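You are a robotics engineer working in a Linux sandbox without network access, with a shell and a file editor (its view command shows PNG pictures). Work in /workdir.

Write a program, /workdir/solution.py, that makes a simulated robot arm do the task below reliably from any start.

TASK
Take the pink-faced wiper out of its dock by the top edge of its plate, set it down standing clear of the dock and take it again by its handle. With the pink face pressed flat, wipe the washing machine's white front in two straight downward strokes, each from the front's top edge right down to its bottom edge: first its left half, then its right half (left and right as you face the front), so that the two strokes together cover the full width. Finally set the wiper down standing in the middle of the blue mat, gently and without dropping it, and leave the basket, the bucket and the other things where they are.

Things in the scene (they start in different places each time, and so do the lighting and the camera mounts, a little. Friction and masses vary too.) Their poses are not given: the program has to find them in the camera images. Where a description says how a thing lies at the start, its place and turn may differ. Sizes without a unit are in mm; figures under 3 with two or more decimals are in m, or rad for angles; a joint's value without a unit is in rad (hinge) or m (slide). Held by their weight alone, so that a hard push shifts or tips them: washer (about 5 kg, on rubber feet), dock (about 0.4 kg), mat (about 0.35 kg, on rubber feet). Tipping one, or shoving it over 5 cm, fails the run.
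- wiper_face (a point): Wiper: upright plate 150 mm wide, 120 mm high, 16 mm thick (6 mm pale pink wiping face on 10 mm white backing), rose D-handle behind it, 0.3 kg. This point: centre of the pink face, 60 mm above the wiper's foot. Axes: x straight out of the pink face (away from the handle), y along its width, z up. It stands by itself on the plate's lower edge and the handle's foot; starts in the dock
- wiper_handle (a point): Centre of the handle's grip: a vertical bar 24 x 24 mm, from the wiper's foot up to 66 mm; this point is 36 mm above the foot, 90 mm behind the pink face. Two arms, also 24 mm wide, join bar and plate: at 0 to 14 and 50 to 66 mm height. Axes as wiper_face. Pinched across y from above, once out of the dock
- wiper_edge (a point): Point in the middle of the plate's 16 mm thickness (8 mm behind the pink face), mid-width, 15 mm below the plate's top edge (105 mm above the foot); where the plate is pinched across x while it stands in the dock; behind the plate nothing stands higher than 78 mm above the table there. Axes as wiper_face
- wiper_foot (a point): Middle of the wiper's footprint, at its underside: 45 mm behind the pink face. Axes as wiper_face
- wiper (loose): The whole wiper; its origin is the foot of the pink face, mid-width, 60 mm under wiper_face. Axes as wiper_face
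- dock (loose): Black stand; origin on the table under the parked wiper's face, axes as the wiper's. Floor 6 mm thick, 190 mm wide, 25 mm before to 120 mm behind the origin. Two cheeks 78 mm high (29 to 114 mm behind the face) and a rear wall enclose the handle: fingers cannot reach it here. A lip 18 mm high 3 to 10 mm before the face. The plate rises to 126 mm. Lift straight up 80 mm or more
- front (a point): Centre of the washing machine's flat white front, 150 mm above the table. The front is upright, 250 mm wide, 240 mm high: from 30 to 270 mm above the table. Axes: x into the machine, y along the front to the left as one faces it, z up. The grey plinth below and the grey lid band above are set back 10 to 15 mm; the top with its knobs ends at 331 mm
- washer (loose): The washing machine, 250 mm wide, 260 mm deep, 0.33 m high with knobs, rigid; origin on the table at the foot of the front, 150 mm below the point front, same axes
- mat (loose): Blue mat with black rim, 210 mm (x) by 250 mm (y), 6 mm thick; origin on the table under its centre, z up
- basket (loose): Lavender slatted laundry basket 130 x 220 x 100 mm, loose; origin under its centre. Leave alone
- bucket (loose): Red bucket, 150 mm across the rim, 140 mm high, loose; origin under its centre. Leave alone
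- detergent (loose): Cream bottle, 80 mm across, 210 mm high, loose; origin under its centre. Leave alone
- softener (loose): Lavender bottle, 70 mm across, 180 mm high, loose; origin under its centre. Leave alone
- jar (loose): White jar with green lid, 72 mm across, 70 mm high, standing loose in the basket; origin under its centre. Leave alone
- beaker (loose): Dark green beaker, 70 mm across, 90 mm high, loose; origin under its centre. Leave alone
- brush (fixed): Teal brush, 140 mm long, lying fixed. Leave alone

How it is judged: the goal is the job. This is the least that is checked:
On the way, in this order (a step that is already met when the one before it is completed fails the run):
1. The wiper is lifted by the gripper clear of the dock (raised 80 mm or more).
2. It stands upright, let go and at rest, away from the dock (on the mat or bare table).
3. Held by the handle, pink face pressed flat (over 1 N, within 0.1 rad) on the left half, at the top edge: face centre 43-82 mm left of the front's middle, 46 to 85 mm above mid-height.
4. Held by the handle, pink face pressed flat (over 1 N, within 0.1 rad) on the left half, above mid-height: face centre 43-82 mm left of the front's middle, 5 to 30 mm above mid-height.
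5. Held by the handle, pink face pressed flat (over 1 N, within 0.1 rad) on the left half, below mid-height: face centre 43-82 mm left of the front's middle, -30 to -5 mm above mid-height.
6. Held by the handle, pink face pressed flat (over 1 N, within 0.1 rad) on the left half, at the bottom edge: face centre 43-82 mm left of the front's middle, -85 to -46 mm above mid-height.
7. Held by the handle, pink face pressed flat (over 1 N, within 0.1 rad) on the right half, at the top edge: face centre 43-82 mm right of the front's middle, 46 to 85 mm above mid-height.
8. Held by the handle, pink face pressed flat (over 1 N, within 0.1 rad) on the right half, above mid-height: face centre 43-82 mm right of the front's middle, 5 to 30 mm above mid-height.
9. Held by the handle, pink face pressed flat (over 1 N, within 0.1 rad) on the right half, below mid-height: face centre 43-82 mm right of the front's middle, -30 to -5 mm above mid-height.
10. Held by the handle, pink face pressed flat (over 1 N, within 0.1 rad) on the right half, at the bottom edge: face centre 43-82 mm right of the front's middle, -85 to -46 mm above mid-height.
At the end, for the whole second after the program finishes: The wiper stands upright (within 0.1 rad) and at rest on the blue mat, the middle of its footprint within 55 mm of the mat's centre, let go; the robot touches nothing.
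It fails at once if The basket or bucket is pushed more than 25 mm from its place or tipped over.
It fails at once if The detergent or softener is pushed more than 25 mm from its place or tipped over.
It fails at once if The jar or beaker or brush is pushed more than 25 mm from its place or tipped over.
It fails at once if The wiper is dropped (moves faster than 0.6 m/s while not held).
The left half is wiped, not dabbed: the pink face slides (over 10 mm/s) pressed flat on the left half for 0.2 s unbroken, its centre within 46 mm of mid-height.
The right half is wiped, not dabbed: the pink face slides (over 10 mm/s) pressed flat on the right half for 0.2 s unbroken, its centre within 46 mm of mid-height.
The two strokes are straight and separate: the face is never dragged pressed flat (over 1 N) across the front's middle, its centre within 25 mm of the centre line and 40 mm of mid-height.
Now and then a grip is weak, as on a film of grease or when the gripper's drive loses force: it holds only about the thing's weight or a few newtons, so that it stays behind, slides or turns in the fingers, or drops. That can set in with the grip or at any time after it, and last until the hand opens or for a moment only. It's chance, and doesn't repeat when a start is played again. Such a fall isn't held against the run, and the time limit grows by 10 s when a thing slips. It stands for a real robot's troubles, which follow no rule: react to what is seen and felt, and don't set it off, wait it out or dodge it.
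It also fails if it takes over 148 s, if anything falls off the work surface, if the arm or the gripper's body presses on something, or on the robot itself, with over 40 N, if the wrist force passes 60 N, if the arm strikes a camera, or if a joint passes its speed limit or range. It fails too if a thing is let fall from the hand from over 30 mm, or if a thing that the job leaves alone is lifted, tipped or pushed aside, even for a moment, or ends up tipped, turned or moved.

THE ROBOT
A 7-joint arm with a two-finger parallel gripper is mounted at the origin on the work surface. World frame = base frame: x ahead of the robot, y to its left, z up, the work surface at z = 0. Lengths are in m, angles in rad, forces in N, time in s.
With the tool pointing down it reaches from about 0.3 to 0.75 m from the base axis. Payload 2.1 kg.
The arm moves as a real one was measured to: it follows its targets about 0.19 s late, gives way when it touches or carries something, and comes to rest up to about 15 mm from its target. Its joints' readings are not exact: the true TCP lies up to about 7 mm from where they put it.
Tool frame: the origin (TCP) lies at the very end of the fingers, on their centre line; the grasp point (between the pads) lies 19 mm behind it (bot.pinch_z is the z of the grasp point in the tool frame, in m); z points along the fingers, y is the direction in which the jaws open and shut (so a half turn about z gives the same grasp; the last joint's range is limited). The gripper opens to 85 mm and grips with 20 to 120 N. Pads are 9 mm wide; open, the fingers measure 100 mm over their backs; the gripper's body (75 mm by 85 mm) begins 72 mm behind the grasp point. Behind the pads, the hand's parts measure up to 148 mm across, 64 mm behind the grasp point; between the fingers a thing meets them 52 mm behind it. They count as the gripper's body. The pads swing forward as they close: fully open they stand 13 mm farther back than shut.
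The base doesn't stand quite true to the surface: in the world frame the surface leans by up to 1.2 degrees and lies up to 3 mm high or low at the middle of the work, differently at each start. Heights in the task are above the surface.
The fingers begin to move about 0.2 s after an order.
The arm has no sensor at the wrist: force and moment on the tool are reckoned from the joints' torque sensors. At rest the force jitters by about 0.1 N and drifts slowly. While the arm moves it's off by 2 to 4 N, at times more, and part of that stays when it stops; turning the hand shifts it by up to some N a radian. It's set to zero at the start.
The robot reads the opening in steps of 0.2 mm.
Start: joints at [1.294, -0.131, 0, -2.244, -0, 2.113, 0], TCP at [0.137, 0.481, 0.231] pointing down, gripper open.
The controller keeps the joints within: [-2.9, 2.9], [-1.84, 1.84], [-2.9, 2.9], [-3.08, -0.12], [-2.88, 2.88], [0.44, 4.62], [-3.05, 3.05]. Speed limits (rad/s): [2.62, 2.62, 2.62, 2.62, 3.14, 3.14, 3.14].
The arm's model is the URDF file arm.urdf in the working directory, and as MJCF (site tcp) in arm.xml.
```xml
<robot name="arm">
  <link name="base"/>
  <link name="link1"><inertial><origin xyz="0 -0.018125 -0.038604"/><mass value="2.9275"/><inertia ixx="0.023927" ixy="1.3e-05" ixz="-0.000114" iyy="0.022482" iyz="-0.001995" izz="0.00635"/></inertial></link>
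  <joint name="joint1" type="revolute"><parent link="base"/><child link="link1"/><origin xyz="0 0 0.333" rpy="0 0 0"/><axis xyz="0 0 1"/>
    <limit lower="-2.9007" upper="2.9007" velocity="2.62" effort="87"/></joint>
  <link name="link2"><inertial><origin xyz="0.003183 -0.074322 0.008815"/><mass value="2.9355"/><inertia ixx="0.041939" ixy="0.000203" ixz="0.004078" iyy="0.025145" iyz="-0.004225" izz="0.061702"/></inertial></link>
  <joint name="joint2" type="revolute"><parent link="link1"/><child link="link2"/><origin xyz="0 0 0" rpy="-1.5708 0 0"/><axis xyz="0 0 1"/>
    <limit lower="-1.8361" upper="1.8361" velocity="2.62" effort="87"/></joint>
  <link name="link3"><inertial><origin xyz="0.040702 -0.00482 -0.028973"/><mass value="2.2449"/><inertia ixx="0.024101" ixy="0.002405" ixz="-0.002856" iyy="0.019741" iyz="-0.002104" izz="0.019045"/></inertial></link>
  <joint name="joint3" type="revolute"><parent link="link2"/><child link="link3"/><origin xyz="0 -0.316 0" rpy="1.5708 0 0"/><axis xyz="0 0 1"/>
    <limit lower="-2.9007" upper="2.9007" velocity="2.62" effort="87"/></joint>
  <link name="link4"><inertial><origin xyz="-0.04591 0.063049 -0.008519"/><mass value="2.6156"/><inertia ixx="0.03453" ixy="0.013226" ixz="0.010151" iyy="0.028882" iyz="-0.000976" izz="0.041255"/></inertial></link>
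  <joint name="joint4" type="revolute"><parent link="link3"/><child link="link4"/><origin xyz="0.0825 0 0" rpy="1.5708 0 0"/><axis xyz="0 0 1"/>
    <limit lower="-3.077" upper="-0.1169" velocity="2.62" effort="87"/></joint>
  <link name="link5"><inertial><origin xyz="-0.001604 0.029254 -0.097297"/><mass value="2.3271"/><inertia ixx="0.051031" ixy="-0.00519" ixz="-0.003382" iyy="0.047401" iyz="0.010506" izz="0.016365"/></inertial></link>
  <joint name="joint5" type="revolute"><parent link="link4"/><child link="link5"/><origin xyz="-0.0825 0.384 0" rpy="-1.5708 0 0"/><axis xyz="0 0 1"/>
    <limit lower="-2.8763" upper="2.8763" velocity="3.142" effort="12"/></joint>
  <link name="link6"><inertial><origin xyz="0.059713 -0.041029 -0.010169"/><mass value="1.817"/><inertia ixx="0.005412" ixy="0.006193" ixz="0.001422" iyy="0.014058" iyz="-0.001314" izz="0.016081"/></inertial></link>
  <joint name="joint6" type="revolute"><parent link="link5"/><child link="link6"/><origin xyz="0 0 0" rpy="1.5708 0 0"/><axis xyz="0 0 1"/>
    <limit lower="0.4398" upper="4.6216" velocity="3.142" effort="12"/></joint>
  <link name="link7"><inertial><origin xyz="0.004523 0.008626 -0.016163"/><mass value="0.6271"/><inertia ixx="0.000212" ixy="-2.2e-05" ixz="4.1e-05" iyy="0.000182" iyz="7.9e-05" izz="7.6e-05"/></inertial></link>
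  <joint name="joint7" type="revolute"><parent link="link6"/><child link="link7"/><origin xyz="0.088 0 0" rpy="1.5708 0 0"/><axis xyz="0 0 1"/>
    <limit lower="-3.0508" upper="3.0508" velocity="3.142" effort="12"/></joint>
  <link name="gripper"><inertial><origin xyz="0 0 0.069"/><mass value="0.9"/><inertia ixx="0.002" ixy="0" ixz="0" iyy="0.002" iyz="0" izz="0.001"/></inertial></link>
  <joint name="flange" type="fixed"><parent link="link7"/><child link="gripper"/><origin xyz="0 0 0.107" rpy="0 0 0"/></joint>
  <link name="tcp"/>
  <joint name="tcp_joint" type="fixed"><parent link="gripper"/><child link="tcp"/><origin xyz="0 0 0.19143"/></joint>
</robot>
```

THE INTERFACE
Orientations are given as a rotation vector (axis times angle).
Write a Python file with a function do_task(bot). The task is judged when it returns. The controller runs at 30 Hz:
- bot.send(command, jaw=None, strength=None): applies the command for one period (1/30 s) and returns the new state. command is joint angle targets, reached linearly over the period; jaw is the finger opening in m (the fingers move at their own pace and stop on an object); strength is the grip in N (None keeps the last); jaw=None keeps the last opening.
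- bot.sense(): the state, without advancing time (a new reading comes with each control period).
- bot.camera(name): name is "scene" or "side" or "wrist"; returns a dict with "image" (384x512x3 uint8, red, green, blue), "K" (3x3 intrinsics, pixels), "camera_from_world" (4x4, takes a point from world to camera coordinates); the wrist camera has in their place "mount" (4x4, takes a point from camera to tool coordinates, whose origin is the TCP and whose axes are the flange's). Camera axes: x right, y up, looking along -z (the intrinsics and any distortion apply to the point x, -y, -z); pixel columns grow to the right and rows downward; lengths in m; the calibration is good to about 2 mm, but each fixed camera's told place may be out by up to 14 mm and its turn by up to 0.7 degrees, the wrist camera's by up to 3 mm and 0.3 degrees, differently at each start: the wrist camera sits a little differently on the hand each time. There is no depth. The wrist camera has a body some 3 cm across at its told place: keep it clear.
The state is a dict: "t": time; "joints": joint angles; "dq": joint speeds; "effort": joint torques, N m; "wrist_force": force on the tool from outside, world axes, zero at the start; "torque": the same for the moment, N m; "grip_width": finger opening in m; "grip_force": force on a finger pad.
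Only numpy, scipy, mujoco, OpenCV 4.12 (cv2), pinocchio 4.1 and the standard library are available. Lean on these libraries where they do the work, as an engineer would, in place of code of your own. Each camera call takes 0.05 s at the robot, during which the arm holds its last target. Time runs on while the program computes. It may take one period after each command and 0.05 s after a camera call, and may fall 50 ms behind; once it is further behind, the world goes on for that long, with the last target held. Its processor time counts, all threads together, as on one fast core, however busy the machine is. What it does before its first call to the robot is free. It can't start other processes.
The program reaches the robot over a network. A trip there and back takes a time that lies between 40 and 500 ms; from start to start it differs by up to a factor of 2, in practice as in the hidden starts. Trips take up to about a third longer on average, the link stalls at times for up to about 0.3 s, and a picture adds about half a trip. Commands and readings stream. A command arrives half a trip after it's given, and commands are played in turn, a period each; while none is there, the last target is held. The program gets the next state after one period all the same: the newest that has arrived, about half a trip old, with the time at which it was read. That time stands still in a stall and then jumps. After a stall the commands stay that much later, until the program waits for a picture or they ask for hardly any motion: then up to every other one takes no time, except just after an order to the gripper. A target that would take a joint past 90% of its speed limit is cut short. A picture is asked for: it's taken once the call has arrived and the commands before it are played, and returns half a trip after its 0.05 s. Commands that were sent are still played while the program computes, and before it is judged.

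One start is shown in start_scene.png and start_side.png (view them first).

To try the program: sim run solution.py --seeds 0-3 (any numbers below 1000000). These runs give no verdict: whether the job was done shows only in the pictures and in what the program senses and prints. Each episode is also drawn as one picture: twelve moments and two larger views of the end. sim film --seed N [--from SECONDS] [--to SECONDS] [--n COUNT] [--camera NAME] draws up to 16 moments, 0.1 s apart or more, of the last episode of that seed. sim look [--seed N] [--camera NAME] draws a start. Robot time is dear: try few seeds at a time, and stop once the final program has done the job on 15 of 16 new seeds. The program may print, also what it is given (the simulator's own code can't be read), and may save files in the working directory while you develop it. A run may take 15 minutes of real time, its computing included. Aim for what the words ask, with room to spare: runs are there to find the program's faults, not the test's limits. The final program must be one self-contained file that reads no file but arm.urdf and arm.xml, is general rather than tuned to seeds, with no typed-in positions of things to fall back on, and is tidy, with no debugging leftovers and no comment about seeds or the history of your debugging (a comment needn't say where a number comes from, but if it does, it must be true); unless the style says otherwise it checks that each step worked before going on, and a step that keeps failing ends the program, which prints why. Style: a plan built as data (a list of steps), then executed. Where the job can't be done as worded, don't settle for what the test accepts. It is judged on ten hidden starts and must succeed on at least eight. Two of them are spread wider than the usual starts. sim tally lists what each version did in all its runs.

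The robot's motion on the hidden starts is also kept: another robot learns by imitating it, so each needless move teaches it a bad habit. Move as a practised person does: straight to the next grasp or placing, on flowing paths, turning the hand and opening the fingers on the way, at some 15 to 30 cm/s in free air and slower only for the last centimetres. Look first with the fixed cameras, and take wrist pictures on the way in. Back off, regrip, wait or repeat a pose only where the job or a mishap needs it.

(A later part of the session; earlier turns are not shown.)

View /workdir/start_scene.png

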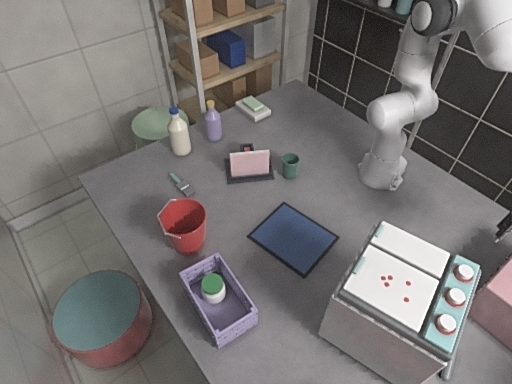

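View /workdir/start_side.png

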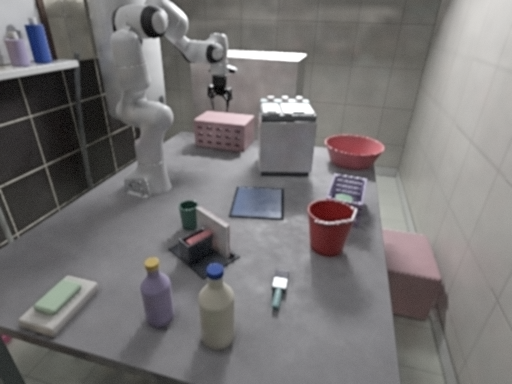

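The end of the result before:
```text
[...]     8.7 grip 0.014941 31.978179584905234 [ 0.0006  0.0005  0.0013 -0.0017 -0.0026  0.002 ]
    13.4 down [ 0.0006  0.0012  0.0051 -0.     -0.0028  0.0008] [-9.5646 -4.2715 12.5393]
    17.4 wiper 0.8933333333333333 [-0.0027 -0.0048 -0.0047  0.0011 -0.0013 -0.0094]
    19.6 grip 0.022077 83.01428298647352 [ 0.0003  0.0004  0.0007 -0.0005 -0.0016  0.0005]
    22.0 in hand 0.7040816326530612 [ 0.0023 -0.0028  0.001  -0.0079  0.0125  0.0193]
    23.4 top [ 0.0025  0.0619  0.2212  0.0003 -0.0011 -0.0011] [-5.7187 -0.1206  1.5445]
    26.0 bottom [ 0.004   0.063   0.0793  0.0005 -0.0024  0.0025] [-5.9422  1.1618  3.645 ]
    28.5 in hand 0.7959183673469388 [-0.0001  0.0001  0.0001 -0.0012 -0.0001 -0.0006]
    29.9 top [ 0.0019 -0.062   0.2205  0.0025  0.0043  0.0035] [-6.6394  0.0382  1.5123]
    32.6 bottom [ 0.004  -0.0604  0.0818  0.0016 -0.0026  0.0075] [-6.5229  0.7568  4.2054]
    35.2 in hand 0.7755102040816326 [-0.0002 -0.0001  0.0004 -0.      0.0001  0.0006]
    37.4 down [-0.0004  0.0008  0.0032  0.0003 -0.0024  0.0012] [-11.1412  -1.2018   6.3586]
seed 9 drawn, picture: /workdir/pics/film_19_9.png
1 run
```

```bash
cd /workdir; python3 dev/show.py r0_0; cp pics/z.png pics/z3.png;cp pics/z2.png pics/z4.png; python3 dev/show.py r2_0
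```

View /workdir/pics/z3.png

View /workdir/pics/z4.png

View /workdir/pics/z.png

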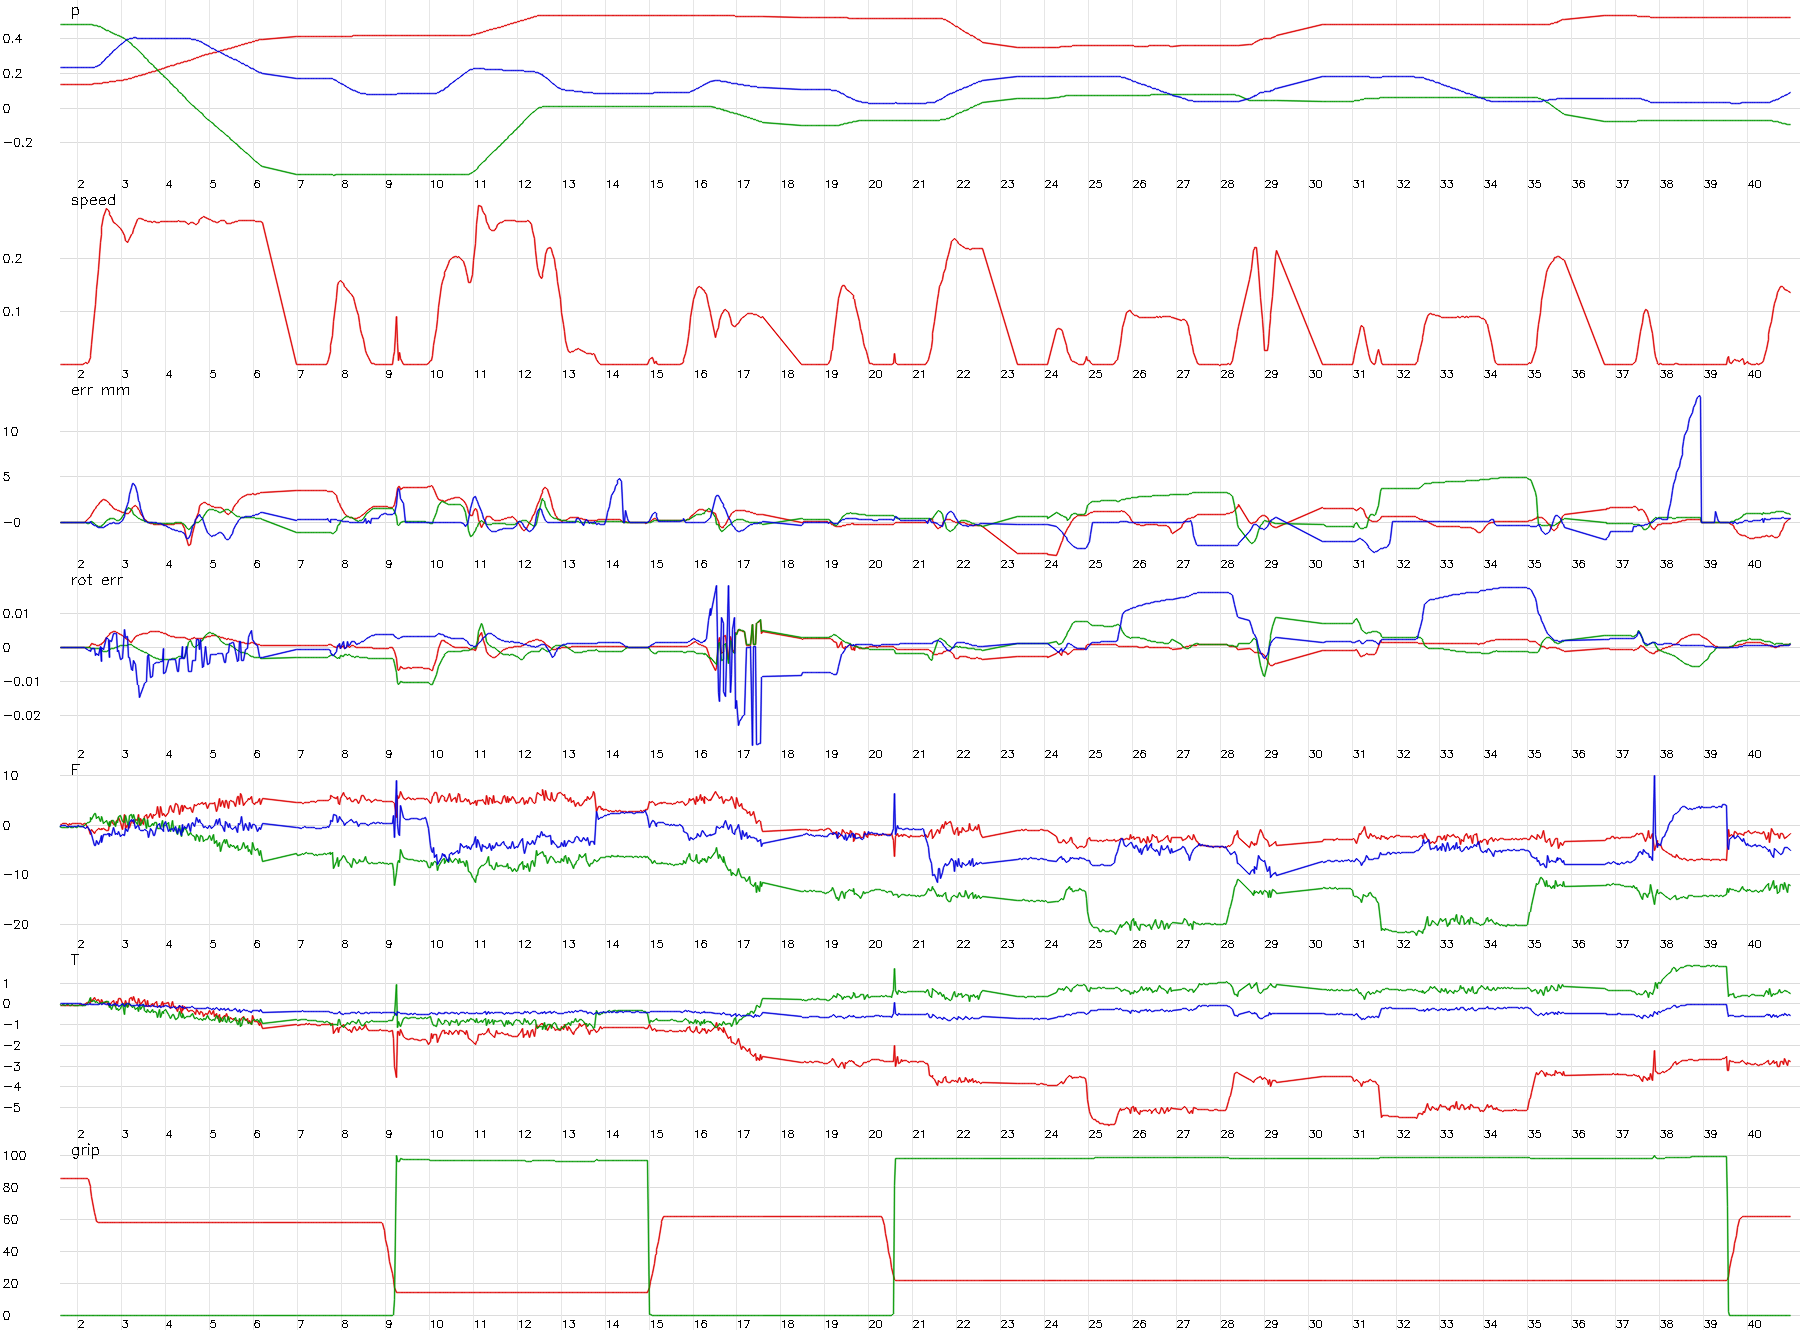

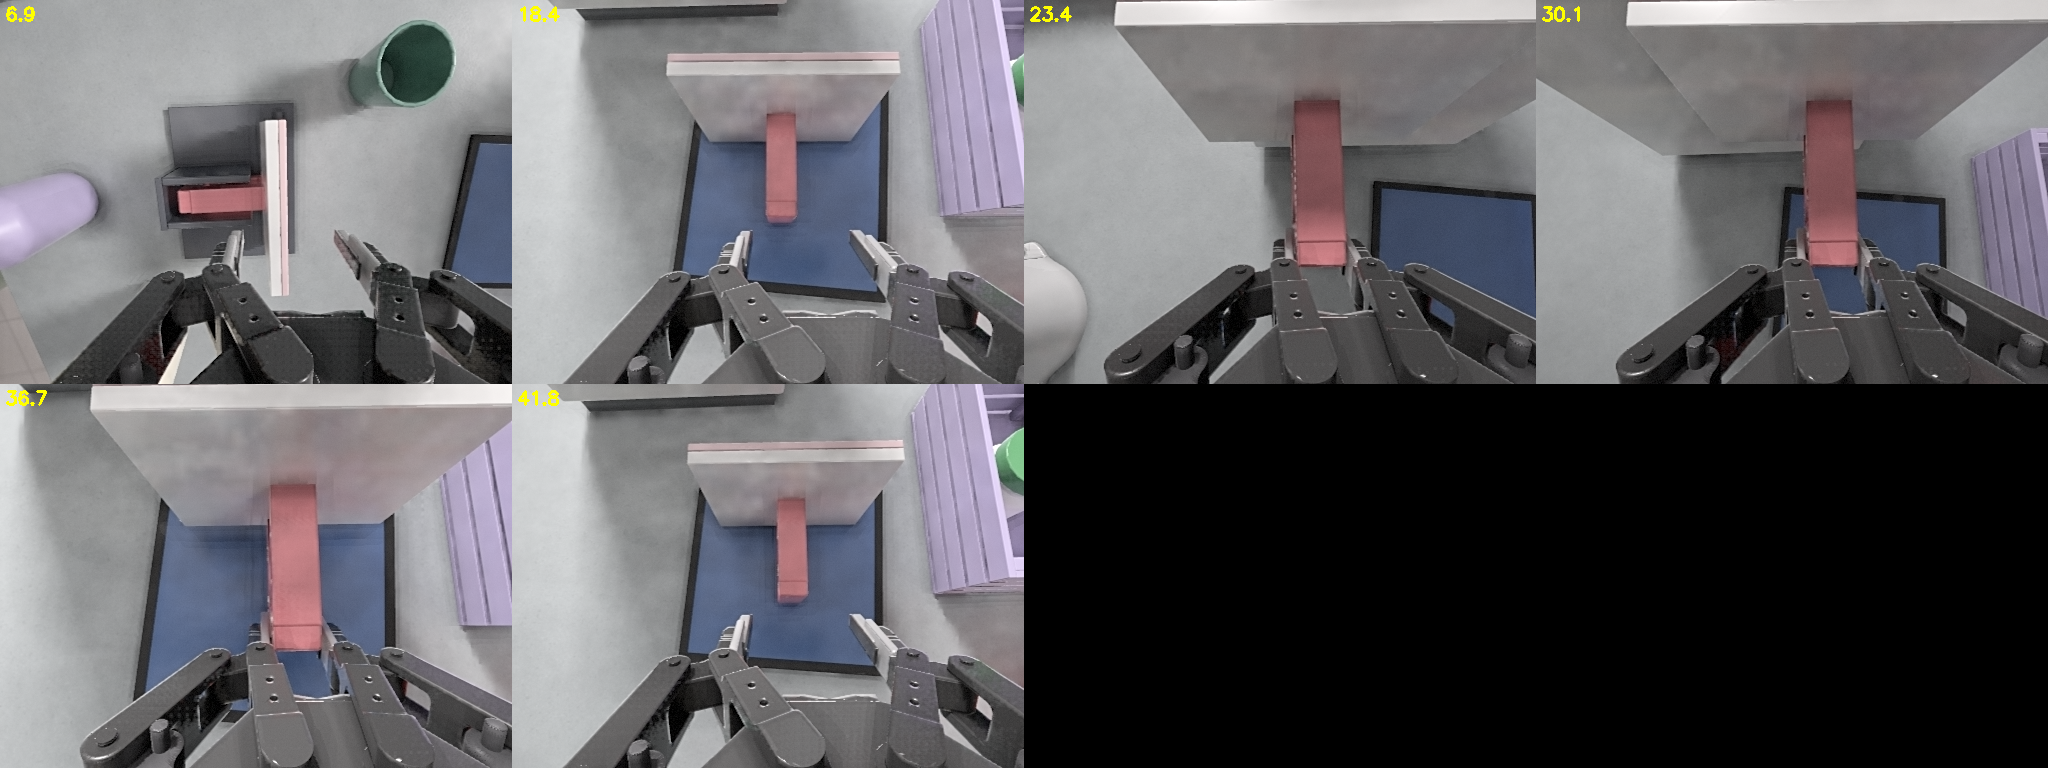

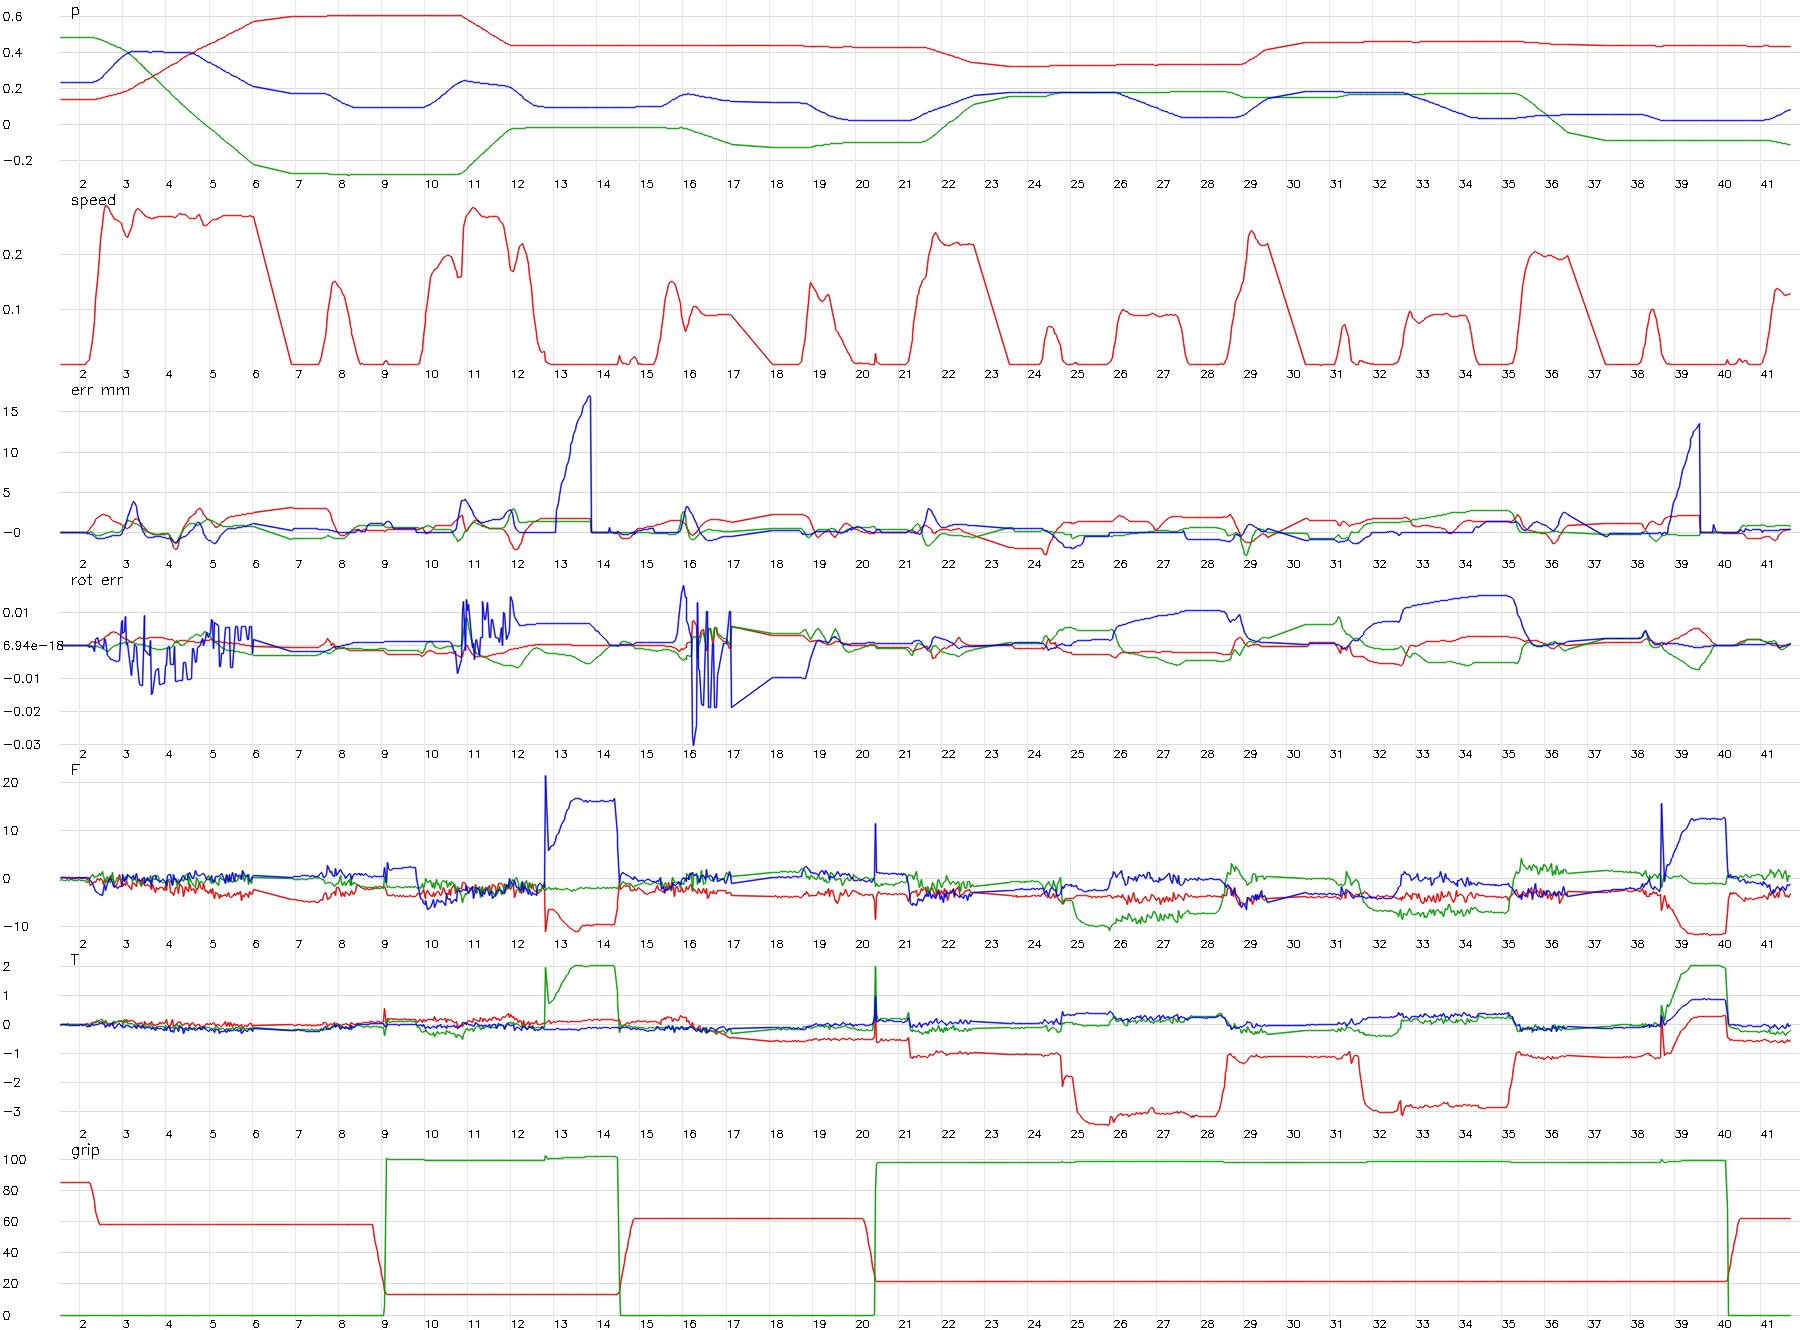

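```bash
cd /workdir; cat > dev/lib.py <<'E'
import os; os.environ['OPENBLAS_NUM_THREADS']='1'
import sys; sys.path.insert(0,'dev'); sys.path.insert(0,'.')
import pickle,time
from solution import *
import solution as S
np.set_printoptions(precision=4,suppress=True,linewidth=190)
KIN=Kinematics()
def load(n): return pickle.load(open(f'data/{n}.pkl','rb'))
def view(p): return View(p[1],KIN.forward(p[2]['joints']) if p[0]=='wrist' else None)
def draw(view,placed,f=2,box=(0,0,512,384),r=14):
    im=cv2.resize(view.rgb.astype(np.uint8)[...,::-1],None,fx=f,fy=f,interpolation=cv2.INTER_CUBIC)
    for b,T in placed.items():
        e=Edges(view,b,placed,2)
        if not len(e.points): continue
        o,fo=e.nearest()
        for u,ok in zip(e.pixels,fo&(abs(o)<.9)): cv2.circle(im,tuple(int(v*16) for v in (u+.5)*f-.5),r,(0,255,0) if ok else (0,0,255),-1,cv2.LINE_AA,4)
    return im[box[1]*f:box[3]*f,box[0]*f:box[2]*f]
def grid(ims,n,path='pics/z.png'):
    ims=ims+[ims[0]*0]*(-len(ims)%n); cv2.imwrite(path,np.vstack([np.hstack(ims[i:i+n]) for i in range(0,len(ims),n)]))
E
cat > dev/t3.py <<'E'
from lib import *
ims=[]
for n in ('r0_0','r6_0','r9_0'):
    L=load(n); w=World({p[0]:view(p) for p in L['pics'][:2]}); v=view(L['pics'][2]); hand={hand_outline(.058):v.tool}
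    w.look(v,hand,docked=True); T0=w[DOCK]@DOCK_SEAT
    ims.append(draw(v,seen_from(v.pose,{**hand,DOCK:w[DOCK],WIPER:T0}),4,(150,90,320,310)))
    v=view(L['pics'][6]); hand={hand_outline(.022):v.tool}; g=v.tool@inverse(HANDLE.tool)@pose([-.09,0,.038]); parts={WIPER:pose([.09,0,-.038])}
    T=edge_vote(v,v.pose,parts,g,SLIP_MOVES,hand); q,T=rigid_fit(v,v.pose,parts,T,[.005,.003,.005,.02,.05,.02],(5,3,2),hand)
    ims.append(draw(v,seen_from(v.pose,{**hand,WIPER:T@parts[WIPER]}),3,(60,0,512,294))[:880])
cv2.imwrite('pics/z.png',np.vstack([np.hstack(ims[i:i+2]) for i in (0,2)]))
E
python3 dev/t3.py
```

View /workdir/pics/z.png

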